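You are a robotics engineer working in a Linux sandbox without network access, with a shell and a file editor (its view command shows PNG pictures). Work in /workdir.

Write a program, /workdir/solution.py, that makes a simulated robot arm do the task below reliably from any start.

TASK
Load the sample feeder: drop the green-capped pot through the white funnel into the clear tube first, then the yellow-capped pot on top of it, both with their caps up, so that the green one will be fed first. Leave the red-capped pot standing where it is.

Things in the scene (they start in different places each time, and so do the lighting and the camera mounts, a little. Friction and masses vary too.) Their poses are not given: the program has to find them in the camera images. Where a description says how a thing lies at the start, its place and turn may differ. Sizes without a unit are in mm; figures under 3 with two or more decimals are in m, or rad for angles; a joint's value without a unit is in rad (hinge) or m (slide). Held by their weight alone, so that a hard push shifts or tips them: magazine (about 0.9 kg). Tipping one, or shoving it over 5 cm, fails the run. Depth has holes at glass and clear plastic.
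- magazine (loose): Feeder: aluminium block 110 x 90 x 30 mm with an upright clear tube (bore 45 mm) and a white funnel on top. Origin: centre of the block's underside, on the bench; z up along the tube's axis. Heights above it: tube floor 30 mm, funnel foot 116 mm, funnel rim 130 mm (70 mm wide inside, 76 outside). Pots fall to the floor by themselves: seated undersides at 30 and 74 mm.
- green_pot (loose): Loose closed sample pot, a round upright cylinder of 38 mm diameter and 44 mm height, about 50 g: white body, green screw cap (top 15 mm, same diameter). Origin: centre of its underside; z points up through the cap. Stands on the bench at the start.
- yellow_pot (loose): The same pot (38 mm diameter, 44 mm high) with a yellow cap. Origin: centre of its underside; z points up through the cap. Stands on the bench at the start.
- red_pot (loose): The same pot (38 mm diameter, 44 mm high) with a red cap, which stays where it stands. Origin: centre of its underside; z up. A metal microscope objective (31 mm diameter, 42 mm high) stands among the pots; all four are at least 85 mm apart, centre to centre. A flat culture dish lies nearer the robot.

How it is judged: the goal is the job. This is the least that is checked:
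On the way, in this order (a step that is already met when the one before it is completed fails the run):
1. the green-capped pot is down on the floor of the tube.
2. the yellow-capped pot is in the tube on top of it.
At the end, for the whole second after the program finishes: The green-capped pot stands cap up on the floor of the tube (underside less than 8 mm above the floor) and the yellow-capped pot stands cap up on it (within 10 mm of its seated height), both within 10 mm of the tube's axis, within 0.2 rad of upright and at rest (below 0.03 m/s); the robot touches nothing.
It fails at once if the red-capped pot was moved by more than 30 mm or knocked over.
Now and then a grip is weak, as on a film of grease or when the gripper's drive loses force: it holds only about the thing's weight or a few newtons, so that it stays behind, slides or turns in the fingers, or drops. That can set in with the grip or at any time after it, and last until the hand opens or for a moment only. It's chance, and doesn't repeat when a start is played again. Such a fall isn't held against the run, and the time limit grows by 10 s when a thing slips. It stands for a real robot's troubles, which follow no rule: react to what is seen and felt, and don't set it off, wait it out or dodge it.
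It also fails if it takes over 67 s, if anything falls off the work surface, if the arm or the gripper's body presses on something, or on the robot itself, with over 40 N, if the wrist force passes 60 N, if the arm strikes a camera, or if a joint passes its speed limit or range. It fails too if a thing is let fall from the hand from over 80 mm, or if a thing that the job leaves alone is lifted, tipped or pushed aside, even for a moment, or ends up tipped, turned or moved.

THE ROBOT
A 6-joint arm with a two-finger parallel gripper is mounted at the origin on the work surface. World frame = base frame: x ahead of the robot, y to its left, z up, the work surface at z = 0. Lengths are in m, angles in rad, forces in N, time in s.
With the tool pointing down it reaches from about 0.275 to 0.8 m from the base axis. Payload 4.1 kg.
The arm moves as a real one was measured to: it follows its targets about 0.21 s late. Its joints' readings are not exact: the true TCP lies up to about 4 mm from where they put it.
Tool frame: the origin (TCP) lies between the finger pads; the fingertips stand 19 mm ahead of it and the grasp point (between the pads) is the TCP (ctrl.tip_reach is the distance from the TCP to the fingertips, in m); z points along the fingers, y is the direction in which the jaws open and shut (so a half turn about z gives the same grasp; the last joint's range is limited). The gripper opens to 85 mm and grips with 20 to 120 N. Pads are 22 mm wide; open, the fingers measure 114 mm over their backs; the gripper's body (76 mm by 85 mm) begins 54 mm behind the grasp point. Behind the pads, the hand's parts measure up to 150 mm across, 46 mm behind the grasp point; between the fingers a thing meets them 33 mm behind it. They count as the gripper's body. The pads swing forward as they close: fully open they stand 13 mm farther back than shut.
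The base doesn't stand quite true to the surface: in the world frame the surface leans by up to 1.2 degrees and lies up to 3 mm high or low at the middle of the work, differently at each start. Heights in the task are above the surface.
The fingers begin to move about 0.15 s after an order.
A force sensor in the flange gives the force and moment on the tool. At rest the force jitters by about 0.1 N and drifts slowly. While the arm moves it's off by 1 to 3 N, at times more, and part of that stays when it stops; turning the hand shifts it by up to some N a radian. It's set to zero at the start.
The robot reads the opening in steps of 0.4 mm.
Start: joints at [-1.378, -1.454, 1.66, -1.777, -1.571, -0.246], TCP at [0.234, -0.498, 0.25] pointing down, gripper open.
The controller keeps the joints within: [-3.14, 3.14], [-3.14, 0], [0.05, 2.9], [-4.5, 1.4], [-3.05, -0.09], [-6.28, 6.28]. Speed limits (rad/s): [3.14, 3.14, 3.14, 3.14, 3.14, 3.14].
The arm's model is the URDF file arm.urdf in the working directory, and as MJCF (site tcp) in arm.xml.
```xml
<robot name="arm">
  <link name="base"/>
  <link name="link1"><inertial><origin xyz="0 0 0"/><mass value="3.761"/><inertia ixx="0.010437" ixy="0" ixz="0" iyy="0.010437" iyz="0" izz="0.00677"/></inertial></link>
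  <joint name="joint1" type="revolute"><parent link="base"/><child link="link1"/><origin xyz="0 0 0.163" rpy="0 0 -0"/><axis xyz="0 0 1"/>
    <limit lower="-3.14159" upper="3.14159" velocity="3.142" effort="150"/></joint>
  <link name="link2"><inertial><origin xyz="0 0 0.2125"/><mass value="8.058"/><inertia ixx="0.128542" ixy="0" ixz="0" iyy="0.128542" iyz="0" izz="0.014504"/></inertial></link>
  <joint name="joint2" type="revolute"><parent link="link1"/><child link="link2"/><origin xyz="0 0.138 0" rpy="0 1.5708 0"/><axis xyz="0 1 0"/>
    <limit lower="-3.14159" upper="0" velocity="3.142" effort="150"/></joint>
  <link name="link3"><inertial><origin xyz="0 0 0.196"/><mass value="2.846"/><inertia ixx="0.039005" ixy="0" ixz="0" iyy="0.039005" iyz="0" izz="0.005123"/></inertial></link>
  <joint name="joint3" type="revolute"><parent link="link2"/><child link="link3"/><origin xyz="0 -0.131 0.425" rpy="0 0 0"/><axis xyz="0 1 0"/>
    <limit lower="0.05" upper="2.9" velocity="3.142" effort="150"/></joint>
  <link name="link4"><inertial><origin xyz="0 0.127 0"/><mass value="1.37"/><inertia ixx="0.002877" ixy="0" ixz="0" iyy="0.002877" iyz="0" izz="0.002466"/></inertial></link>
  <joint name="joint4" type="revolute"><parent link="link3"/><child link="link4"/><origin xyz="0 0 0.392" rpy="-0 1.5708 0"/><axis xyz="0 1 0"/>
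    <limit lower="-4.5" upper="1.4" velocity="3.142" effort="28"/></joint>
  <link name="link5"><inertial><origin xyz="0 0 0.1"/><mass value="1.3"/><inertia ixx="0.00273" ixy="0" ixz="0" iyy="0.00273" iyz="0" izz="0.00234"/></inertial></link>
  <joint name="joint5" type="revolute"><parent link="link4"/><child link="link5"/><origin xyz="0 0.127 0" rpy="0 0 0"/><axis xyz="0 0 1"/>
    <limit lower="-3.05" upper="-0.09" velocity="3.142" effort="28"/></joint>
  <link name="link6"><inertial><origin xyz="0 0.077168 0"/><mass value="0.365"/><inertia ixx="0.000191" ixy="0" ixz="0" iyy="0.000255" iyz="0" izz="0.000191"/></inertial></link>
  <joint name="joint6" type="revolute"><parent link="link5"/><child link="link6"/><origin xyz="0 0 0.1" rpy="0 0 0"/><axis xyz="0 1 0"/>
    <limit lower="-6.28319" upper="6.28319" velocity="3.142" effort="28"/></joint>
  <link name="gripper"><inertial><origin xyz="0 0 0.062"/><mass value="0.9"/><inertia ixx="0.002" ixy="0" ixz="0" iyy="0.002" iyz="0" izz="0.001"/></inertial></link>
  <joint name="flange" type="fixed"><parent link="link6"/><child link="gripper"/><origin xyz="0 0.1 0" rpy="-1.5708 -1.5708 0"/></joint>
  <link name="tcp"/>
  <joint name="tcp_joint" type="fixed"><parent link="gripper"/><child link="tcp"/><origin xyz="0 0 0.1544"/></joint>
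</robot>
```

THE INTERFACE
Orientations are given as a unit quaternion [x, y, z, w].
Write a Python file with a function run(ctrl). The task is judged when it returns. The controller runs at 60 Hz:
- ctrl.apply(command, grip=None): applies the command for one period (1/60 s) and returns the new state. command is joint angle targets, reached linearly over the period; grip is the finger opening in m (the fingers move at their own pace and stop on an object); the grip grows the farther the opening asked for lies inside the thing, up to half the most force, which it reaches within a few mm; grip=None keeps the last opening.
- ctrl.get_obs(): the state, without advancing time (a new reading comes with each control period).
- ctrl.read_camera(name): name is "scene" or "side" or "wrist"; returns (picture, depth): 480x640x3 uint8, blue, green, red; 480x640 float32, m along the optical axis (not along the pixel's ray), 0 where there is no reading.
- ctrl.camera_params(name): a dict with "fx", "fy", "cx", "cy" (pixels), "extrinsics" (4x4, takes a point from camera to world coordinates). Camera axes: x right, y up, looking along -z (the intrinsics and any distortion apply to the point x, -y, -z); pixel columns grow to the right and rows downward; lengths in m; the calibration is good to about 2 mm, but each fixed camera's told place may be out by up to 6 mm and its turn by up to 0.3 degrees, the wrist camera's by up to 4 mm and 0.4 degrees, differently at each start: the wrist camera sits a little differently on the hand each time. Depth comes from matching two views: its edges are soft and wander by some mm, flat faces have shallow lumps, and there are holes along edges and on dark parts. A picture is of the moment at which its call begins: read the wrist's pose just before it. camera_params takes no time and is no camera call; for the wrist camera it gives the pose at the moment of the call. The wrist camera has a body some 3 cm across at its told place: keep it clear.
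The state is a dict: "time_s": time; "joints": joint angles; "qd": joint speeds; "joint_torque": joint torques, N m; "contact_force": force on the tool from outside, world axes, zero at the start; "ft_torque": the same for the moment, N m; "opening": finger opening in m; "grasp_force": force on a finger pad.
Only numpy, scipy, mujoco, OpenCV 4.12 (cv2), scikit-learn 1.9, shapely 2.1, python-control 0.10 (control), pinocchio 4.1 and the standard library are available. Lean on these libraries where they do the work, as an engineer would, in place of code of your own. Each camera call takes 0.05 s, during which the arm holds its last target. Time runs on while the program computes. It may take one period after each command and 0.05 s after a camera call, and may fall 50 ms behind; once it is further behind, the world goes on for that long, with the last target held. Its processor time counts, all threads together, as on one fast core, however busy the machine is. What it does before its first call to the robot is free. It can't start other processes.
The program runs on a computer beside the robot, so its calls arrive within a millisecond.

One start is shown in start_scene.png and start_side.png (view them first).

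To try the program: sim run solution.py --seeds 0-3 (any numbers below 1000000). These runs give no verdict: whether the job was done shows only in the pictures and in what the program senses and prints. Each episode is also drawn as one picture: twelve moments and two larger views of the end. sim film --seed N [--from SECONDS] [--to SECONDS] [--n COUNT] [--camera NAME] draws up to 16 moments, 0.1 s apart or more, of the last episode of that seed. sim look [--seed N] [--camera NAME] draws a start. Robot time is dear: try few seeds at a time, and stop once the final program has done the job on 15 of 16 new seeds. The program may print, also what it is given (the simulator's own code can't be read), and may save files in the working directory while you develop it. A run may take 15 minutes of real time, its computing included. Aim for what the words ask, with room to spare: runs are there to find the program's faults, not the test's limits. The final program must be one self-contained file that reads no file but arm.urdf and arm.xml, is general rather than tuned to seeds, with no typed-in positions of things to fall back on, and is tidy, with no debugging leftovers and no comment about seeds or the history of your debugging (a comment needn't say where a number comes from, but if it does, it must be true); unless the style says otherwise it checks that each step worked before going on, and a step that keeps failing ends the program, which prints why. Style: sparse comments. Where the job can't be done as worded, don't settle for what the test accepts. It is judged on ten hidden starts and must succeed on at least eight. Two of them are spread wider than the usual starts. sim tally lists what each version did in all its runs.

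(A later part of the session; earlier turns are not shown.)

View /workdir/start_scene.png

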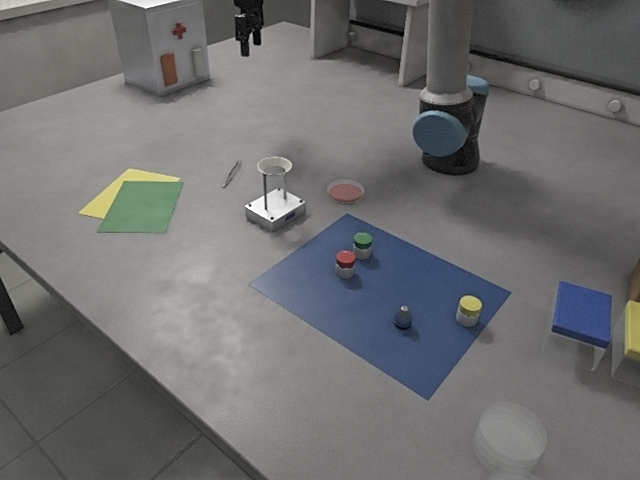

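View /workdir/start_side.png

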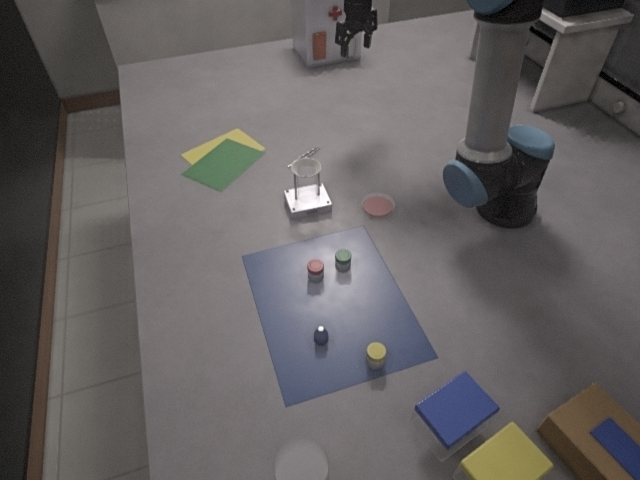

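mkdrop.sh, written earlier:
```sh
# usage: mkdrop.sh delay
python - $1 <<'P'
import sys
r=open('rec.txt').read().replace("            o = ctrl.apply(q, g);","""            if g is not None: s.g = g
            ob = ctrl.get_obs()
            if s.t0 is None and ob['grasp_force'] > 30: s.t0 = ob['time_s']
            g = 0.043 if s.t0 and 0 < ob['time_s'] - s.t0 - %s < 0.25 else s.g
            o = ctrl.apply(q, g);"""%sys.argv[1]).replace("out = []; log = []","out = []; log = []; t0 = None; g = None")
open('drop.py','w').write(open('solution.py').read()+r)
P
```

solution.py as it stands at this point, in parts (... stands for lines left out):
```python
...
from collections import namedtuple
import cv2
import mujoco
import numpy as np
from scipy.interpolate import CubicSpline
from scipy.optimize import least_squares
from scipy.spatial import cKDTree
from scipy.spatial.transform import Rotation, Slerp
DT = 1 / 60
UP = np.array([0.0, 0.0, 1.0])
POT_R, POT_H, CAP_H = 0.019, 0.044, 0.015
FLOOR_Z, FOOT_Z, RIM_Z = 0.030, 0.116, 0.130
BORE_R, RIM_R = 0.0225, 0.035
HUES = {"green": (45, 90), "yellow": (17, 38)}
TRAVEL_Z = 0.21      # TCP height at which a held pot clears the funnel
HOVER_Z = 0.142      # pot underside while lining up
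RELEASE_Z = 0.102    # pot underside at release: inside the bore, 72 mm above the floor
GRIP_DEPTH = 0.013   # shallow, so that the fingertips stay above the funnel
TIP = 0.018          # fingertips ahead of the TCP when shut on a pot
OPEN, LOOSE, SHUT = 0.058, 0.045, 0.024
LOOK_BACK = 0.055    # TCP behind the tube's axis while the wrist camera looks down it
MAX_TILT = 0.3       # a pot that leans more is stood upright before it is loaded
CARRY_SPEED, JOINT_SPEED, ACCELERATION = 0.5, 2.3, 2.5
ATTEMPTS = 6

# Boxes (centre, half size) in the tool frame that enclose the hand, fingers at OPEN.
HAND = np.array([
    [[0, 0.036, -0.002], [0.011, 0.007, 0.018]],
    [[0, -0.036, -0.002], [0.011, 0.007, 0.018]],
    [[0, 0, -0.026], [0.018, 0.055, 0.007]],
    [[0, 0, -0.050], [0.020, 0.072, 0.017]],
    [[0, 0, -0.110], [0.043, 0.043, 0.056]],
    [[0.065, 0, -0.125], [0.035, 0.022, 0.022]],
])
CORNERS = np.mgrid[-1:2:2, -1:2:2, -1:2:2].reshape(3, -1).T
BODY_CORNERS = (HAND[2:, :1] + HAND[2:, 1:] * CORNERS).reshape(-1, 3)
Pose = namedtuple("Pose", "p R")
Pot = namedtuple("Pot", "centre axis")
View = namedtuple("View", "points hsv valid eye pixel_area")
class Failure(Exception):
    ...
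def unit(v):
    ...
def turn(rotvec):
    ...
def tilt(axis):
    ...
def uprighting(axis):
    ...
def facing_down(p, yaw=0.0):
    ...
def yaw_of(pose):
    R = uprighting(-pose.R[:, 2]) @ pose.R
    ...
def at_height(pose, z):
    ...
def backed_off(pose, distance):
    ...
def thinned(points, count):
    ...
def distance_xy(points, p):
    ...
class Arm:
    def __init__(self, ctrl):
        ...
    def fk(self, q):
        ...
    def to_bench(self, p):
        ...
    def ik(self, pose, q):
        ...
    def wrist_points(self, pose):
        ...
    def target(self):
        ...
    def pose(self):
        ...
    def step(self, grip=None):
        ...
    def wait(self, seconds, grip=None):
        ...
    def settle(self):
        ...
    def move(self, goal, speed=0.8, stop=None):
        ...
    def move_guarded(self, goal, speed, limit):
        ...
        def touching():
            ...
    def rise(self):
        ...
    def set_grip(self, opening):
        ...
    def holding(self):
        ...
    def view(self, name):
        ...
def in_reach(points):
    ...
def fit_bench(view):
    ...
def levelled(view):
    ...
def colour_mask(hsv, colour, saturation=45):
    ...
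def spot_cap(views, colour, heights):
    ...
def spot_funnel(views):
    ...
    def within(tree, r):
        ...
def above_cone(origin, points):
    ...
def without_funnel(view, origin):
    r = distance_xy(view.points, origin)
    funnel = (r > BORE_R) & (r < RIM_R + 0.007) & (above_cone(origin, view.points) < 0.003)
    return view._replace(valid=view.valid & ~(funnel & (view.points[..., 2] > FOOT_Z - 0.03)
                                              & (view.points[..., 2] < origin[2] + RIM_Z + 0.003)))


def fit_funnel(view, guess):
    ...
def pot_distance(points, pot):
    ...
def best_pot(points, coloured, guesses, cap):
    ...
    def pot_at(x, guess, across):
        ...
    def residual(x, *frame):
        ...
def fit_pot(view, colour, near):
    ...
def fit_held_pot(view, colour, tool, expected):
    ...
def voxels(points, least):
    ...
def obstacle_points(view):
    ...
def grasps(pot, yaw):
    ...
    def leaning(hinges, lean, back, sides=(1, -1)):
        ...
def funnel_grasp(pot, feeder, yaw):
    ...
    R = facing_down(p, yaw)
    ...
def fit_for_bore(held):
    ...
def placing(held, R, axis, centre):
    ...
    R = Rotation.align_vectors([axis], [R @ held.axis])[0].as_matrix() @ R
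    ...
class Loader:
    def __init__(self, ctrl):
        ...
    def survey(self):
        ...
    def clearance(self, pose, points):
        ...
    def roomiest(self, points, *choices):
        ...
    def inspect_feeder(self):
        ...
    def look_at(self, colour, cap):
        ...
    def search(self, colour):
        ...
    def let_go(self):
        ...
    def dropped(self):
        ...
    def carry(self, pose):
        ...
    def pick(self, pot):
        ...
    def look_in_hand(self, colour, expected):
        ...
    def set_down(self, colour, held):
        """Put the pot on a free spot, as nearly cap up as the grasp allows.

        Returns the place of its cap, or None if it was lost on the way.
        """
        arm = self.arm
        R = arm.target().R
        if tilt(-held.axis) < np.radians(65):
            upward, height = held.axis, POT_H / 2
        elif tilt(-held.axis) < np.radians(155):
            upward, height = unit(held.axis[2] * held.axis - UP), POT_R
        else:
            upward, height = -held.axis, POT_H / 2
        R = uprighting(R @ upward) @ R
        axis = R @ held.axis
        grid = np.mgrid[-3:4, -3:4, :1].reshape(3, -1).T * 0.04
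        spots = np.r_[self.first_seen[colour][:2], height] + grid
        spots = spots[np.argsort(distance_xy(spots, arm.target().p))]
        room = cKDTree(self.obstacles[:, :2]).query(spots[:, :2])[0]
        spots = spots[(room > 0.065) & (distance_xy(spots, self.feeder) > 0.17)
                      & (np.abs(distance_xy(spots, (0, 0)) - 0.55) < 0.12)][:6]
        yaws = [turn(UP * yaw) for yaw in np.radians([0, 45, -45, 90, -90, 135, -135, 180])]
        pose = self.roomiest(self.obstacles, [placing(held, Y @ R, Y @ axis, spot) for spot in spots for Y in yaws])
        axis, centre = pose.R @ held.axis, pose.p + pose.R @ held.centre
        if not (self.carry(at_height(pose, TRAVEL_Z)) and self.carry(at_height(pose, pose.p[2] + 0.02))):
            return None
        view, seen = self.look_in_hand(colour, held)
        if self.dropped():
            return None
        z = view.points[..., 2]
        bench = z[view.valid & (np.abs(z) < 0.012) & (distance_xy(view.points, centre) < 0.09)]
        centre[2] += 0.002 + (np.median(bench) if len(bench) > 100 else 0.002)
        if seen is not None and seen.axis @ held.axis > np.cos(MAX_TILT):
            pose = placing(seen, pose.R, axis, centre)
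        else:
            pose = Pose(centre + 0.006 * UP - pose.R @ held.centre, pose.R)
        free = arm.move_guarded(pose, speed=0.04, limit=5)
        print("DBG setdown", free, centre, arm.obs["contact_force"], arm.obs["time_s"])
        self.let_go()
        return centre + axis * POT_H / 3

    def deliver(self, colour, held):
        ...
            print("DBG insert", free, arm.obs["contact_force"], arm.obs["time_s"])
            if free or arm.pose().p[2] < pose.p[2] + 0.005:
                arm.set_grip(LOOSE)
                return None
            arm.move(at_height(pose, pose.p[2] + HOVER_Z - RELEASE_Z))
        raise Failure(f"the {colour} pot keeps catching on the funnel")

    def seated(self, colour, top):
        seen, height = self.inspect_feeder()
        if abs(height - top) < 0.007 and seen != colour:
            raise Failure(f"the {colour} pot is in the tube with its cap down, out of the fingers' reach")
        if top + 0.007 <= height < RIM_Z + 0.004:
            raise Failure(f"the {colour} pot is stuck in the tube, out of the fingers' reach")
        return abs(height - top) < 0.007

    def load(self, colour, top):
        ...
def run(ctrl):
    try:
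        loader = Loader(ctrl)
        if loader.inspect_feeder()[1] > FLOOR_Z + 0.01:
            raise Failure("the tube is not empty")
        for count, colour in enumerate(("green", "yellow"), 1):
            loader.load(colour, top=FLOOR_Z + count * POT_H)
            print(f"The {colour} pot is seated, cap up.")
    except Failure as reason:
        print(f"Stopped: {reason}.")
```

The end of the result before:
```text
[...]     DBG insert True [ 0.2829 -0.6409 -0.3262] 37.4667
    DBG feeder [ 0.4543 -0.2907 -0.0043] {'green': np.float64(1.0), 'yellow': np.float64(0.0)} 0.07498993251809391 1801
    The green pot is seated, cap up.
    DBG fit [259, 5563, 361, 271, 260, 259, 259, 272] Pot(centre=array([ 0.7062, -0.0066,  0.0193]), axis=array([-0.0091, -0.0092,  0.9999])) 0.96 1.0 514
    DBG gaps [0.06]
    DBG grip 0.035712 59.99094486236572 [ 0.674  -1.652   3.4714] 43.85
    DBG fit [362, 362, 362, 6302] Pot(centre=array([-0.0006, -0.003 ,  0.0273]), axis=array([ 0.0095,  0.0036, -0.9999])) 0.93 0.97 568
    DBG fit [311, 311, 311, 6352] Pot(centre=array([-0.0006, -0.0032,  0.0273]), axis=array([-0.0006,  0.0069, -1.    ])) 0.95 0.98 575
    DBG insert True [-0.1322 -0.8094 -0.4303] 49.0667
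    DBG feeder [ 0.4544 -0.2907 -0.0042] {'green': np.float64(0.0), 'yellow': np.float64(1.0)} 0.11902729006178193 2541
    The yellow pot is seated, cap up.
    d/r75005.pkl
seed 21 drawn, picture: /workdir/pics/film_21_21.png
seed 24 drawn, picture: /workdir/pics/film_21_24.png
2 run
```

```bash
cd /workdir; cat > edit.py <<'E'
s=open('solution.py').read()
def rep(a,b):
    global s
    assert s.count(a)==1,a
    s=s.replace(a,b)
i=s.index("    def seated");j=s.index("def run(")
s=s[:i]+'''    def check_tube(self, colour, top):
        """Whether the pot is seated, caught in the funnel or absent."""
        seen, height = self.inspect_feeder()
        if height < top - 0.007:
            return "absent"
        if height > RIM_Z + 0.002:
            return "caught"
        if height > top + 0.007:
            raise Failure(f"the {colour} pot is stuck in the tube, out of the fingers' reach")
        if seen != colour:
            raise Failure(f"the pot in the tube shows no {colour} cap, and is out of the fingers' reach")
        print(f"The {colour} pot is seated cap up, its top at {height * 1000:.0f} mm.")
        return "seated"

    def load(self, colour, top):
        cap = self.first_seen[colour]
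        self.obstacles = self.obstacles[distance_xy(self.obstacles, cap) > 0.05]
        for _ in range(ATTEMPTS):
            pot = self.look_at(colour, cap)
            held = None if pot is None else self.pick(pot)
            if held is not None and fit_for_bore(held):
                held = self.deliver(colour, held)
            if held is not None:
                print(f"Setting the {colour} pot down for a better grasp.")
                cap = self.set_down(colour, held)
                if cap is not None:
                    continue
            at_feeder = distance_xy(self.arm.target().p, self.feeder) < 0.08
            state = self.check_tube(colour, top) if at_feeder else "absent"
            if state == "absent":
                print(f"The {colour} pot slipped or moved; looking for it.")
                cap = self.search(colour)
                if cap is None or distance_xy(cap, self.feeder) < RIM_R:
                    state = self.check_tube(colour, top)
            if state == "seated":
                return
            if state == "caught":
                print(f"The {colour} pot is caught in the funnel.")
                cap = self.feeder + FOOT_Z * UP
            if cap is None:
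                raise Failure(f"the {colour} pot is lost from sight")
        raise Failure(f"the {colour} pot is still not loaded after {ATTEMPTS} attempts")


'''+s[j:]
rep('''            print(f"The {colour} pot is seated, cap up.")\n''','')
rep("ATTEMPTS = 6","ATTEMPTS = 8")
rep('''    funnel = (r > BORE_R) & (r < RIM_R + 0.007) & (above_cone(origin, view.points) < 0.003)
    return view._replace(valid=view.valid & ~(funnel & (view.points[..., 2] > FOOT_Z - 0.03)
                                              & (view.points[..., 2] < origin[2] + RIM_Z + 0.003)))''','''    z = view.points[..., 2] - origin[2]
    ring = (r > BORE_R) & (r < RIM_R + 0.007) & (z > FOOT_Z - 0.03) & (z < RIM_Z + 0.003)
    return view._replace(valid=view.valid & ~(ring & (above_cone(origin, view.points) < 0.003)))''')
rep("free = arm.move_guarded(pose, speed=0.04, limit=5)","arm.move_guarded(pose, speed=0.04, limit=5)")
s=''.join(l for l in s.splitlines(True) if '"DBG' not in l)
open('solution.py','w').write(s)
E
cp solution.py dbg_old.py; python edit.py; cat solution.py; bash mkdrop.sh 1.8; sim run drop.py --seeds 21
```

```text
"""Load the sample feeder: the green-capped pot first, then the yellow one, caps up.

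Positions are in the bench frame: the base frame levelled to the measured surface.
"""
from collections import namedtuple

import cv2
import mujoco
import numpy as np
from scipy.interpolate import CubicSpline
from scipy.optimize import least_squares
from scipy.spatial import cKDTree
from scipy.spatial.transform import Rotation, Slerp

DT = 1 / 60
UP = np.array([0.0, 0.0, 1.0])

POT_R, POT_H, CAP_H = 0.019, 0.044, 0.015
FLOOR_Z, FOOT_Z, RIM_Z = 0.030, 0.116, 0.130
BORE_R, RIM_R = 0.0225, 0.035
HUES = {"green": (45, 90), "yellow": (17, 38)}

TRAVEL_Z = 0.21      # TCP height at which a held pot clears the funnel
HOVER_Z = 0.142      # pot underside while lining up
RELEASE_Z = 0.102    # pot underside at release: inside the bore, 72 mm above the floor
GRIP_DEPTH = 0.013   # shallow, so that the fingertips stay above the funnel
TIP = 0.018          # fingertips ahead of the TCP when shut on a pot
OPEN, LOOSE, SHUT = 0.058, 0.045, 0.024
LOOK_BACK = 0.055    # TCP behind the tube's axis while the wrist camera looks down it
MAX_TILT = 0.3       # a pot that leans more is stood upright before it is loaded
CARRY_SPEED, JOINT_SPEED, ACCELERATION = 0.5, 2.3, 2.5
ATTEMPTS = 8

# Boxes (centre, half size) in the tool frame that enclose the hand, fingers at OPEN.
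HAND = np.array([
    [[0, 0.036, -0.002], [0.011, 0.007, 0.018]],
    [[0, -0.036, -0.002], [0.011, 0.007, 0.018]],
    [[0, 0, -0.026], [0.018, 0.055, 0.007]],
    [[0, 0, -0.050], [0.020, 0.072, 0.017]],
    [[0, 0, -0.110], [0.043, 0.043, 0.056]],
    [[0.065, 0, -0.125], [0.035, 0.022, 0.022]],
])
CORNERS = np.mgrid[-1:2:2, -1:2:2, -1:2:2].reshape(3, -1).T
BODY_CORNERS = (HAND[2:, :1] + HAND[2:, 1:] * CORNERS).reshape(-1, 3)

Pose = namedtuple("Pose", "p R")
Pot = namedtuple("Pot", "centre axis")
View = namedtuple("View", "points hsv valid eye pixel_area")


class Failure(Exception):
    pass


def unit(v):
    return v / np.linalg.norm(v)


def turn(rotvec):
    return Rotation.from_rotvec(rotvec).as_matrix()


def tilt(axis):
    return np.arccos(np.clip(axis[2], -1, 1))


def uprighting(axis):
    """Smallest rotation that takes the axis to the vertical."""
    return Rotation.align_vectors([UP], [axis])[0].as_matrix()


def facing_down(p, yaw=0.0):
    """Tool pointing down; at zero yaw the camera is on the side away from the base."""
    return turn(UP * (np.arctan2(p[1], p[0]) + yaw)) @ np.diag([1.0, -1.0, -1.0])


def yaw_of(pose):
    R = uprighting(-pose.R[:, 2]) @ pose.R
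    return np.arctan2(R[1, 0], R[0, 0]) - np.arctan2(pose.p[1], pose.p[0])


def at_height(pose, z):
    return Pose(np.r_[pose.p[:2], z], pose.R)


def backed_off(pose, distance):
    return Pose(pose.p - distance * pose.R[:, 2], pose.R)


def thinned(points, count):
    return points[::max(1, len(points) // count)]


def distance_xy(points, p):
    return np.hypot(points[..., 0] - p[0], points[..., 1] - p[1])


class Arm:
    def __init__(self, ctrl):
        self.model = mujoco.MjModel.from_xml_path("arm.xml")
        self.data = mujoco.MjData(self.model)
        self.ctrl = ctrl
        self.obs = ctrl.get_obs()
        self.q = np.array(self.obs["joints"])
        self.q_start = self.q.copy()
        self.bench = Pose(np.zeros(3), np.eye(3))

    def fk(self, q):
        self.data.qpos[:] = q
        mujoco.mj_kinematics(self.model, self.data)
        return Pose(self.to_bench(self.data.site_xpos[0]),
                    self.bench.R.T @ self.data.site_xmat[0].reshape(3, 3))

    def to_bench(self, p):
        return (p - self.bench.p) @ self.bench.R

    def ik(self, pose, q):
        q, jac = q.copy(), np.zeros((6, 6))
        for _ in range(40):
            now = self.fk(q)
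            error = np.array([pose.p - now.p, Rotation.from_matrix(pose.R @ now.R.T).as_rotvec()])
            if np.abs(error).max() < 2e-5:
                low, high = self.model.jnt_range[:5].T
                return q if np.all((q[:5] > low + 0.05) & (q[:5] < high - 0.05)) else None
            mujoco.mj_comPos(self.model, self.data)
            mujoco.mj_jacSite(self.model, self.data, jac[:3], jac[3:], 0)
            step = np.linalg.solve(jac.T @ jac + 1e-6 * np.eye(6), jac.T @ (error @ self.bench.R.T).ravel())
            q += step * min(1, 0.5 / np.abs(step).max())
        return None

    def wrist_points(self, pose):
        """Centres of the wrist joints at this pose, or None if it is awkward to reach."""
        seed = self.q_start.copy()
        seed[0] = np.arctan2(pose.p[1], pose.p[0]) - 0.25
        seed[5] = -0.25 - yaw_of(pose)
        q = self.ik(pose, seed)
        if q is None or not (0.35 < q[2] < 2.75 and abs(q[4] + np.pi / 2) < 1.1):
            return None
        return self.to_bench(self.data.xpos[4:7])

    def target(self):
        return self.fk(self.q)

    def pose(self):
        return self.fk(self.obs["joints"])

    def step(self, grip=None):
        self.obs = self.ctrl.apply(self.q, grip)

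    def wait(self, seconds, grip=None):
        for _ in range(round(seconds / DT)):
            self.step(grip)

    def settle(self):
        for _ in range(50):
            self.step()
            if np.abs(self.obs["joints"] - self.q).max() < 6e-4 and np.abs(self.obs["qd"]).max() < 0.01:
                break

    def move(self, goal, speed=0.8, stop=None):
        """Minimum-jerk move, sweeping round the base. False if stop() cut it short."""
        start = self.target()
        ends = [np.array([np.hypot(*p[:2]), np.arctan2(p[1], p[0]), p[2]]) for p in (start.p, goal.p)]
        slerp = Slerp([0, 1], Rotation.from_matrix(
            [turn(-UP * end[1]) @ R for end, R in zip(ends, (start.R, goal.R))]))
        knots, joints = np.linspace(0, 1, 9), [self.q]
        for s in knots[1:]:
            r, angle, z = ends[0] + s * (ends[1] - ends[0])
            swing = turn(UP * angle)
            joints.append(self.ik(Pose(swing @ [r, 0, z], swing @ slerp(s).as_matrix()), joints[-1]))
            if joints[-1] is None:
                raise Failure(f"cannot reach {np.round(goal.p, 3)}")
        joints = np.array(joints)
        if abs(joints[-1, 5]) > 4.5 and min(start.p[2], goal.p[2]) > TRAVEL_Z - 0.01:
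            joints[:, 5] -= np.sign(joints[-1, 5]) * 2 * np.pi * knots  # unwind the last joint
        path, length = CubicSpline(knots, joints), np.linalg.norm(goal.p - start.p)
        sweep = np.abs(path(knots, 1)).max()
        duration = max(0.25, 1.875 * length / speed, 1.875 * sweep / JOINT_SPEED, np.sqrt(5.8 * length / ACCELERATION))
        for t in np.linspace(0, 1, int(duration / DT) + 2)[1:]:
            self.q = path(t ** 3 * (10 - 15 * t + 6 * t * t))
            self.step()
            if stop and stop():
                return False
        return True

    def move_guarded(self, goal, speed, limit):
        """Move from rest, and go back to where the tool met resistance, if it does."""
        rest = np.array(self.obs["contact_force"])

        def touching():
            return np.linalg.norm(self.obs["contact_force"] - rest) > limit

        free = self.move(goal, speed, touching)
        for _ in range(20):
            if not free:
                break
            self.step()
            free = not touching()
        if not free:
            self.q = np.array(self.obs["joints"])
            self.move(backed_off(self.target(), 0.002))
            self.settle()
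        return free

    def rise(self):
        here = self.target()
        if here.p[2] < TRAVEL_Z - 0.002:
            self.move(at_height(here, TRAVEL_Z))

    def set_grip(self, opening):
        self.wait(0.25, opening)
        recent = []
        while len(recent) < 8 or (np.ptp(recent[-8:]) > 5e-4 and len(recent) < 90):
            self.step()
            recent.append(self.obs["opening"])

    def holding(self):
        return self.obs["opening"] > 2 * POT_R - 0.007

    def view(self, name):
        k = self.ctrl.camera_params(name)
        picture, depth = self.ctrl.read_camera(name)
        rows, cols = np.ogrid[:depth.shape[0], :depth.shape[1]]
        rays = np.empty(depth.shape + (3,), np.float32)
        rays[..., 0], rays[..., 1], rays[..., 2] = (cols - k["cx"]) / k["fx"], (k["cy"] - rows) / k["fy"], -1
        extrinsics = np.asarray(k["extrinsics"])
        eye = self.to_bench(extrinsics[:3, 3])
        rays = cv2.transform(rays, self.bench.R.T @ extrinsics[:3, :3])
        # Pixels without depth are put where their rays meet the bench.
        valid = depth > 0
        depth = np.where(valid, depth, eye[2] / np.maximum(-rays[..., 2], 0.01)).astype(np.float32)
        points = rays * depth[..., None] + eye.astype(np.float32)
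        hsv = cv2.cvtColor(cv2.blur(picture, (3, 3)), cv2.COLOR_BGR2HSV)
        return View(points, hsv, valid, eye, (depth / k["fx"]) ** 2)


def in_reach(points):
    r = distance_xy(points, (0, 0))
    return (r > 0.24) & (r < 0.9) & (points[..., 0] > 0.1)


def fit_bench(view):
    """Coefficients of the surface z = a x + b y + c."""
    points = view.points[::6, ::6][view.valid[::6, ::6]].astype(float)
    points = points[in_reach(points) & (points[:, 0] < 0.75) & (np.abs(points[:, 1]) < 0.45)]
    design, plane = np.c_[points[:, :2], np.ones(len(points))], np.zeros(3)
    for band in (0.03, 0.01, 0.005, 0.004):
        near = np.abs(points[:, 2] - design @ plane) < band
        plane = np.linalg.lstsq(design[near], points[near, 2], rcond=None)[0]
    return plane


def levelled(view):
    a, b, c = fit_bench(view)
    view.points[..., 2] -= a * view.points[..., 0] + b * view.points[..., 1] + c
    return view


def colour_mask(hsv, colour, saturation=45):
    low, high = HUES[colour]
    return (hsv[..., 0] >= low) & (hsv[..., 0] <= high) & (hsv[..., 1] > saturation) & (hsv[..., 2] > 25)


def spot_cap(views, colour, heights):
    """Rough place of the cap: the best cap-sized patch of its colour on something small and raised."""
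    found = []
    for view in views:
        z = view.points[..., 2]
        usable = view.valid & in_reach(view.points) & (z < 0.17)
        raised, raised_area = view.points[usable & (z > 0.022)], view.pixel_area[usable & (z > 0.022)]
        mask = colour_mask(view.hsv, colour) & usable & (z > 0.005)
        _, labels, stats, _ = cv2.connectedComponentsWithStats(mask.astype(np.uint8))
        for i in np.flatnonzero(stats[1:, cv2.CC_STAT_AREA] >= 10) + 1:
            patch = labels == i
            centre = np.median(view.points[patch], axis=0).astype(float)
            size = stats[i, 2:4].max() * np.sqrt(np.median(view.pixel_area[patch]))
            r = distance_xy(raised, centre)
            if size < 0.062 and heights[0] < centre[2] < heights[1] and raised_area[r < 0.04].sum() > 2e-4:
                as_tall = (r > 0.035) & (r < 0.07) & (raised[:, 2] > max(0.036, centre[2] - 0.012))
                found.append((view.pixel_area[patch].sum() / (1 + raised_area[as_tall].sum() / 3e-4), centre))
    if not found:
        return None
    support = [sum(score for score, other in found if distance_xy(other, c) < 0.03) for _, c in found]
    best = found[np.argmax(support)][1]
    return max((f for f in found if distance_xy(f[1], best) < 0.03), key=lambda f: f[0])[1]


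def spot_funnel(views):
    """Rough place of the funnel: a ring at rim height with nothing as tall around it."""
    points = np.concatenate([v.points[v.valid & (v.points[..., 2] > FOOT_Z - 0.004)] for v in views])
    points = points[in_reach(points) & (points[:, 2] < 0.2)]
    ring = points[points[:, 2] < RIM_Z + 0.008, :2]
    if len(ring) < 50:
        raise Failure("the funnel is not in sight")
    tall, rim = cKDTree(points[:, :2]), cKDTree(ring)
    cells = np.unique(np.round(ring / 0.006), axis=0)
    offsets = np.mgrid[-6:7:2, -6:7:2].reshape(2, -1).T
    centres = np.unique(np.round((cells[:, None] + offsets).reshape(-1, 2)), axis=0) * 0.006

    def within(tree, r):
        return tree.query_ball_point(centres, r, return_length=True)

    score = (within(rim, 0.042) - 2 * within(rim, 0.017)) - 2 * (within(tall, 0.07) - within(tall, 0.046))
    if score.max() < 50:
        raise Failure("the funnel is not in sight")
    return np.r_[centres[np.argmax(score)], 0.0]


def above_cone(origin, points):
    slope = (RIM_Z - FOOT_Z) / (RIM_R - BORE_R)
    return points[..., 2] - origin[2] - FOOT_Z - slope * (distance_xy(points, origin) - BORE_R)


def without_funnel(view, origin):
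    r = distance_xy(view.points, origin)
    z = view.points[..., 2] - origin[2]
    ring = (r > BORE_R) & (r < RIM_R + 0.007) & (z > FOOT_Z - 0.03) & (z < RIM_Z + 0.003)
    return view._replace(valid=view.valid & ~(ring & (above_cone(origin, view.points) < 0.003)))


def fit_funnel(view, guess):
    """Feeder origin from the funnel's inner cone, or None."""
    points = view.points[view.valid & (view.hsv[..., 2] > 45) & (view.hsv[..., 1] < 70)]
    height = points[:, 2] - guess[2]
    points = points[(distance_xy(points, guess) < 0.055) & (height > FOOT_Z - 0.008) & (height < RIM_Z + 0.007)]
    points = thinned(points, 2500).astype(float)
    if len(points) < 200:
        return None
    origin = least_squares(above_cone, guess, args=(points,), loss="cauchy", f_scale=0.002, x_scale=0.01).x
    for _ in range(2):
        r = distance_xy(points, origin)
        cone = points[(r > BORE_R + 0.002) & (r < RIM_R - 0.002)]
        if len(cone) < 100:
            return None
        origin = least_squares(above_cone, origin, args=(cone,), loss="cauchy", f_scale=0.001, x_scale=0.01).x
    return origin if np.median(np.abs(above_cone(origin, cone))) < 0.0015 else None


def pot_distance(points, pot):
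    """Signed distance from the pot's surface."""
    rel = points - pot.centre
    along = rel @ pot.axis
    radial = np.sqrt(np.maximum(np.einsum("ij,ij->i", rel, rel) - along ** 2, 0)) - POT_R
    axial = np.abs(along) - POT_H / 2
    return np.hypot(np.maximum(radial, 0), np.maximum(axial, 0)) + np.minimum(np.maximum(radial, axial), 0)


def best_pot(points, coloured, guesses, cap):
    """Fit the cylinder from each guess, keeping the coloured points on its cap; None if none fits.

    If no colour shows, the cap is taken to be the end nearer to the given place.
    """
    def pot_at(x, guess, across):
        return Pot(guess.centre + x[:3], unit(guess.axis + x[3:] @ across / POT_R))

    def residual(x, *frame):
        pot = pot_at(x, *frame)
        below_cap = POT_H / 2 - CAP_H - (points[coloured] - pot.centre) @ pot.axis
        return np.r_[pot_distance(points, pot), np.maximum(below_cap, 0)]

    fits = []
    for guess in guesses:
        frame = guess, np.linalg.svd(guess.axis[None])[2][1:]
        fit = least_squares(residual, np.zeros(5), args=frame, loss="cauchy", f_scale=0.002,
                            x_scale=0.01, max_nfev=20, ftol=1e-3)
        fits.append((fit.cost, pot_at(fit.x, *frame)))
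    pot = min(fits, key=lambda f: f[0])[1]
    if coloured.sum() < 10 and pot.axis @ (cap - pot.centre) < 0:
< truncated lines 369-426 >
...    poses = []
        for hinge in hinges:
            z = turn(-hinge * lean) @ -UP
            poses += [Pose(pot.centre - back * z, np.c_[np.cross(y, z), y, z]) for y in np.outer(sides, hinge)]
        return sorted(poses, key=lambda pose: -np.trace(pose.R.T @ headings[0]))

    headings = [facing_down(pot.centre, yaw + np.radians(step)) for step in sorted(range(-150, 181, 30), key=abs)]
    hinges = [R[:, 1] for R in headings]
    angle = tilt(pot.axis)
    if angle < MAX_TILT:
        p = pot.centre + pot.axis * (POT_H / 2 - GRIP_DEPTH + TIP)
        return [Pose(p, uprighting(pot.axis).T @ R) for R in headings], leaning(hinges, 0.5, 0.02)
    if angle < np.pi - MAX_TILT:
        hinges = [unit(np.cross(pot.axis, UP))]
    # Leaning toward the cap now, and away from it to set down, turns the cap upward.
    swing = min(angle, np.pi / 2)
    turning = leaning(hinges, swing / 2, 0.011) + leaning(hinges, swing / 3, 0.011, sides=(1,))
    return turning, leaning(hinges, 0, 0.009) + leaning(hinges, 0, 0.014) + leaning(hinges, -0.4, 0.011)


def funnel_grasp(pot, feeder, yaw):
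    """Pinch the part of a pot caught in the funnel that stands above the rim."""
    upper = pot.axis * np.sign(pot.axis[2])
    tips = feeder[2] + RIM_Z + 0.002
    if pot.centre[2] + upper[2] * POT_H / 2 < tips + 0.002:
        raise Failure("the pot is stuck in the funnel, out of the fingers' reach")
    p = pot.centre + upper * upper[2] * POT_H / 2
    R = facing_down(p, yaw)
    y = unit(np.cross(pot.axis, UP) + 1e-6 * R[:, 1])
    y *= np.sign(y @ R[:, 1])
    return Pose(np.r_[p[:2], max(tips, p[2] - GRIP_DEPTH) + TIP], np.c_[np.cross(y, -UP), y, -UP])


def fit_for_bore(held):
    return tilt(-held.axis) < MAX_TILT and held.centre[2] > TIP + POT_H / 2 - GRIP_DEPTH - 0.004


def placing(held, R, axis, centre):
    """The tool pose nearest to orientation R that puts the held pot at centre, along axis."""
    R = Rotation.align_vectors([axis], [R @ held.axis])[0].as_matrix() @ R
    return Pose(centre - R @ held.centre, R)


class Loader:
    def __init__(self, ctrl):
        self.arm = arm = Arm(ctrl)
        a, b, c = np.mean([fit_bench(arm.view(name)) for name in ("scene", "side")], axis=0)
        arm.bench = Pose(c * UP, uprighting(unit(np.array([-a, -b, 1]))).T)
        self.home = arm.target()
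        views = self.survey()
        self.feeder = spot_funnel(views)
        self.first_seen = {colour: spot_cap(views, colour, (POT_H - CAP_H, POT_H + 0.01)) for colour in HUES}
        for colour, cap in self.first_seen.items():
            if cap is None:
                raise Failure(f"the {colour} pot is not in sight")
        self.obstacles = voxels(np.concatenate([obstacle_points(view) for view in views]), 2)
        self.around_pot = self.obstacles

    def survey(self):
        return [levelled(self.arm.view(name)) for name in ("scene", "side")]

    def clearance(self, pose, points):
        """Gap between the hand and the points, on the way in to this pose."""
        wrist = self.arm.wrist_points(pose)
        if wrist is None or self.arm.wrist_points(at_height(backed_off(pose, 0.05), TRAVEL_Z)) is None:
            return -np.inf
        points = points[distance_xy(points, pose.p) < 0.35]
        gap = np.linalg.norm(points[:, None] - wrist, axis=2).min(initial=wrist[:, 2].min()) - 0.065
        gap = min(gap, pose.p[2] + (BODY_CORNERS @ pose.R[2]).min() - 0.005)
        points = points[distance_xy(points, backed_off(pose, 0.08).p) < 0.16]
        back = -0.05 * pose.R[:, 2]
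        for shift in (0 * back, back / 2, back, back + 0.04 * UP):
            local = (points - pose.p - shift) @ pose.R
            outside = np.maximum(np.abs(local[:, None] - HAND[:, 0]) - HAND[:, 1], 0)
            gap = min(gap, np.linalg.norm(outside, axis=2).min(initial=np.inf))
        return gap

    def roomiest(self, points, *choices):
        """From the first list of poses that has room: the first with ample room, else the roomiest."""
        for poses in choices:
            gaps = []
            for pose in poses:
                gaps.append(self.clearance(pose, points))
                if gaps[-1] >= 0.015:
                    break
            if max(gaps, default=0) > (0.001 if poses is choices[-1] else 0.006):
                return poses[np.argmax(gaps)]
        raise Failure("there is no room for the hand")

    def inspect_feeder(self):
        """Measure the feeder from above; returns the colour and height of the top of its contents."""
        arm = self.arm
        R = facing_down(self.feeder)
        arm.rise()
        arm.move(at_height(Pose(self.feeder - LOOK_BACK * R[:, 0], R), TRAVEL_Z))
        arm.settle()
        for _ in range(3):
            view = arm.view("wrist")
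            origin = fit_funnel(view, self.feeder)
            if origin is not None:
                self.feeder = origin
            z = view.points[..., 2] - self.feeder[2]
            core = view.valid & (distance_xy(view.points, self.feeder) < 0.012) & (z > 0.015) & (z < 0.18)
            if core.sum() > 30 and (origin is not None or np.median(z[core]) > RIM_Z):
                shares = {colour: colour_mask(view.hsv[core], colour, saturation=28).mean() for colour in HUES}
                colour = max(shares, key=shares.get)
                return (colour if shares[colour] > 0.15 else None), np.median(z[core])
        raise Failure("cannot make out the funnel and the tube from above")

    def look_at(self, colour, cap):
        """Measure the pot and its surroundings from above; None if it is not at rest there."""
        arm = self.arm
        arm.step(OPEN)
        arm.rise()
        arm.move(at_height(Pose(cap, facing_down(cap, yaw_of(arm.target()))), max(TRAVEL_Z, cap[2] + 0.1)))
        arm.settle()
        view = arm.view("wrist")
        pot = fit_pot(without_funnel(view, self.feeder), colour, cap)
        for _ in range(8):
            if pot is None or tilt(pot.axis) < MAX_TILT:
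                break
            arm.wait(0.3)
            view, before = arm.view("wrist"), pot
            pot = fit_pot(without_funnel(view, self.feeder), colour, pot.centre + pot.axis * POT_H / 3)
            if pot is not None and np.linalg.norm(pot.centre - before.centre) < 0.001:
                break
        if pot is not None:
            seen = voxels(obstacle_points(view), 12)
            self.around_pot = np.r_[self.obstacles[distance_xy(self.obstacles, pot.centre) > 0.07],
                                    seen[pot_distance(seen, pot) > 0.009]]
        return pot

    def search(self, colour):
        """Rough place of a pot that is not where it was expected; None if it is nowhere on the bench."""
        self.arm.rise()
        self.arm.wait(0.5)
        cap = spot_cap(self.survey(), colour, (0, 0.17))
        if cap is None:
            self.arm.move(self.home)
            self.arm.settle()
            cap = spot_cap(self.survey(), colour, (0, 0.17))
        return cap

    def let_go(self):
        self.arm.set_grip(OPEN)
        self.arm.move(backed_off(self.arm.target(), 0.05))
        self.arm.rise()

    def dropped(self):
        return not self.arm.holding()

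    def carry(self, pose):
        return self.arm.move(pose, CARRY_SPEED, stop=self.dropped)

    def pick(self, pot):
        """Grasp and lift the pot; returns its pose in the tool frame, or None."""
        arm = self.arm
        if distance_xy(pot.centre, self.feeder) < RIM_R and pot.centre[2] > FOOT_Z - POT_R:
            pose = funnel_grasp(pot, self.feeder, yaw_of(arm.target()))
        else:
            pose = self.roomiest(self.around_pot, *grasps(pot, yaw_of(arm.target())))
        above = backed_off(pose, 0.05)
        arm.move(at_height(above, max(TRAVEL_Z, above.p[2])))
        arm.move(above)
        arm.settle()
        if arm.move_guarded(pose, speed=0.1, limit=7):
            arm.set_grip(SHUT)
            if abs(arm.obs["opening"] - 2 * POT_R) < 0.006:
                arm.move(at_height(pose, max(TRAVEL_Z, pose.p[2] + 0.04)), CARRY_SPEED)
                return None if self.dropped() else Pot((pot.centre - pose.p) @ pose.R, pot.axis @ pose.R)
        self.let_go()
        return None

    def look_in_hand(self, colour, expected):
        self.arm.settle()
        for _ in range(3):
            tool, view = self.arm.pose(), self.arm.view("wrist")
            held = fit_held_pot(view, colour, tool, expected)
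            self.arm.step()
            if self.dropped():
                return view, None
            if held is not None:
                break
        return view, held

    def set_down(self, colour, held):
        """Put the pot on a free spot, as nearly cap up as the grasp allows.

        Returns the place of its cap, or None if it was lost on the way.
        """
        arm = self.arm
        R = arm.target().R
        if tilt(-held.axis) < np.radians(65):
            upward, height = held.axis, POT_H / 2
        elif tilt(-held.axis) < np.radians(155):
            upward, height = unit(held.axis[2] * held.axis - UP), POT_R
        else:
            upward, height = -held.axis, POT_H / 2
        R = uprighting(R @ upward) @ R
        axis = R @ held.axis
        grid = np.mgrid[-3:4, -3:4, :1].reshape(3, -1).T * 0.04
        spots = np.r_[self.first_seen[colour][:2], height] + grid
        spots = spots[np.argsort(distance_xy(spots, arm.target().p))]
        room = cKDTree(self.obstacles[:, :2]).query(spots[:, :2])[0]
        spots = spots[(room > 0.065) & (distance_xy(spots, self.feeder) > 0.17)
                      & (np.abs(distance_xy(spots, (0, 0)) - 0.55) < 0.12)][:6]
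        yaws = [turn(UP * yaw) for yaw in np.radians([0, 45, -45, 90, -90, 135, -135, 180])]
        pose = self.roomiest(self.obstacles, [placing(held, Y @ R, Y @ axis, spot) for spot in spots for Y in yaws])
        axis, centre = pose.R @ held.axis, pose.p + pose.R @ held.centre
        if not (self.carry(at_height(pose, TRAVEL_Z)) and self.carry(at_height(pose, pose.p[2] + 0.02))):
            return None
        view, seen = self.look_in_hand(colour, held)
        if self.dropped():
            return None
        z = view.points[..., 2]
        bench = z[view.valid & (np.abs(z) < 0.012) & (distance_xy(view.points, centre) < 0.09)]
        centre[2] += 0.002 + (np.median(bench) if len(bench) > 100 else 0.002)
        if seen is not None and seen.axis @ held.axis > np.cos(MAX_TILT):
            pose = placing(seen, pose.R, axis, centre)
        else:
            pose = Pose(centre + 0.006 * UP - pose.R @ held.centre, pose.R)
        arm.move_guarded(pose, speed=0.04, limit=5)
        self.let_go()
        return centre + axis * POT_H / 3

    def deliver(self, colour, held):
        """Lower the pot into the bore and let it go.

        Returns its pose in the hand if it sits too badly there for that, else None.
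        """
        arm = self.arm
        R = facing_down(self.feeder)
        if not self.carry(at_height(Pose(self.feeder, R), TRAVEL_Z)):
            return None
        for underside in (HOVER_Z, RELEASE_Z) * 3:
            view, seen = self.look_in_hand(colour, held)
            if self.dropped():
                return None
            if seen is None or not fit_for_bore(seen):
                arm.rise()
                return held if seen is None else seen
            held, origin = seen, fit_funnel(view, self.feeder)
            if origin is not None and np.linalg.norm(origin - self.feeder) < 0.008:
                self.feeder = origin
            pose = placing(held, R, UP, self.feeder + UP * (underside + POT_H / 2))
            if underside == HOVER_Z:
                arm.move(pose)
                continue
            free = arm.move_guarded(pose, speed=0.05, limit=4)
            if free or arm.pose().p[2] < pose.p[2] + 0.005:
                arm.set_grip(LOOSE)
                return None
            arm.move(at_height(pose, pose.p[2] + HOVER_Z - RELEASE_Z))
        raise Failure(f"the {colour} pot keeps catching on the funnel")

    def check_tube(self, colour, top):
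        """Whether the pot is seated, caught in the funnel or absent."""
        seen, height = self.inspect_feeder()
        if height < top - 0.007:
            return "absent"
        if height > RIM_Z + 0.002:
            return "caught"
        if height > top + 0.007:
            raise Failure(f"the {colour} pot is stuck in the tube, out of the fingers' reach")
        if seen != colour:
            raise Failure(f"the pot in the tube shows no {colour} cap, and is out of the fingers' reach")
        print(f"The {colour} pot is seated cap up, its top at {height * 1000:.0f} mm.")
        return "seated"

    def load(self, colour, top):
        cap = self.first_seen[colour]
        self.obstacles = self.obstacles[distance_xy(self.obstacles, cap) > 0.05]
        for _ in range(ATTEMPTS):
            pot = self.look_at(colour, cap)
            held = None if pot is None else self.pick(pot)
            if held is not None and fit_for_bore(held):
                held = self.deliver(colour, held)
            if held is not None:
                print(f"Setting the {colour} pot down for a better grasp.")
                cap = self.set_down(colour, held)
                if cap is not None:
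                    continue
            at_feeder = distance_xy(self.arm.target().p, self.feeder) < 0.08
            state = self.check_tube(colour, top) if at_feeder else "absent"
            if state == "absent":
                print(f"The {colour} pot slipped or moved; looking for it.")
                cap = self.search(colour)
                if cap is None or distance_xy(cap, self.feeder) < RIM_R:
                    state = self.check_tube(colour, top)
            if state == "seated":
                return
            if state == "caught":
                print(f"The {colour} pot is caught in the funnel.")
                cap = self.feeder + FOOT_Z * UP
            if cap is None:
                raise Failure(f"the {colour} pot is lost from sight")
        raise Failure(f"the {colour} pot is still not loaded after {ATTEMPTS} attempts")


def run(ctrl):
    try:
        loader = Loader(ctrl)
        if loader.inspect_feeder()[1] > FLOOR_Z + 0.01:
            raise Failure("the tube is not empty")
        for count, colour in enumerate(("green", "yellow"), 1):
            loader.load(colour, top=FLOOR_Z + count * POT_H)
    except Failure as reason:
        print(f"Stopped: {reason}.")
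seed 21: ran (57.36 s, 0.64 s of it while the program computed)
  peaks (forces smoothed over 0.04 s; joint_speed as a share of its limit): {'wrist_N': 6.43, 'joint_speed': 0.68}
  printed:
    The green pot is caught in the funnel.
    Setting the green pot down for a better grasp.
    Setting the green pot down for a better grasp.
    The green pot is seated cap up, its top at 75 mm.
    The yellow pot is seated cap up, its top at 119 mm.
    d/r38353.pkl
seed 21 drawn, picture: /workdir/pics/film_22_21.png
1 run
```

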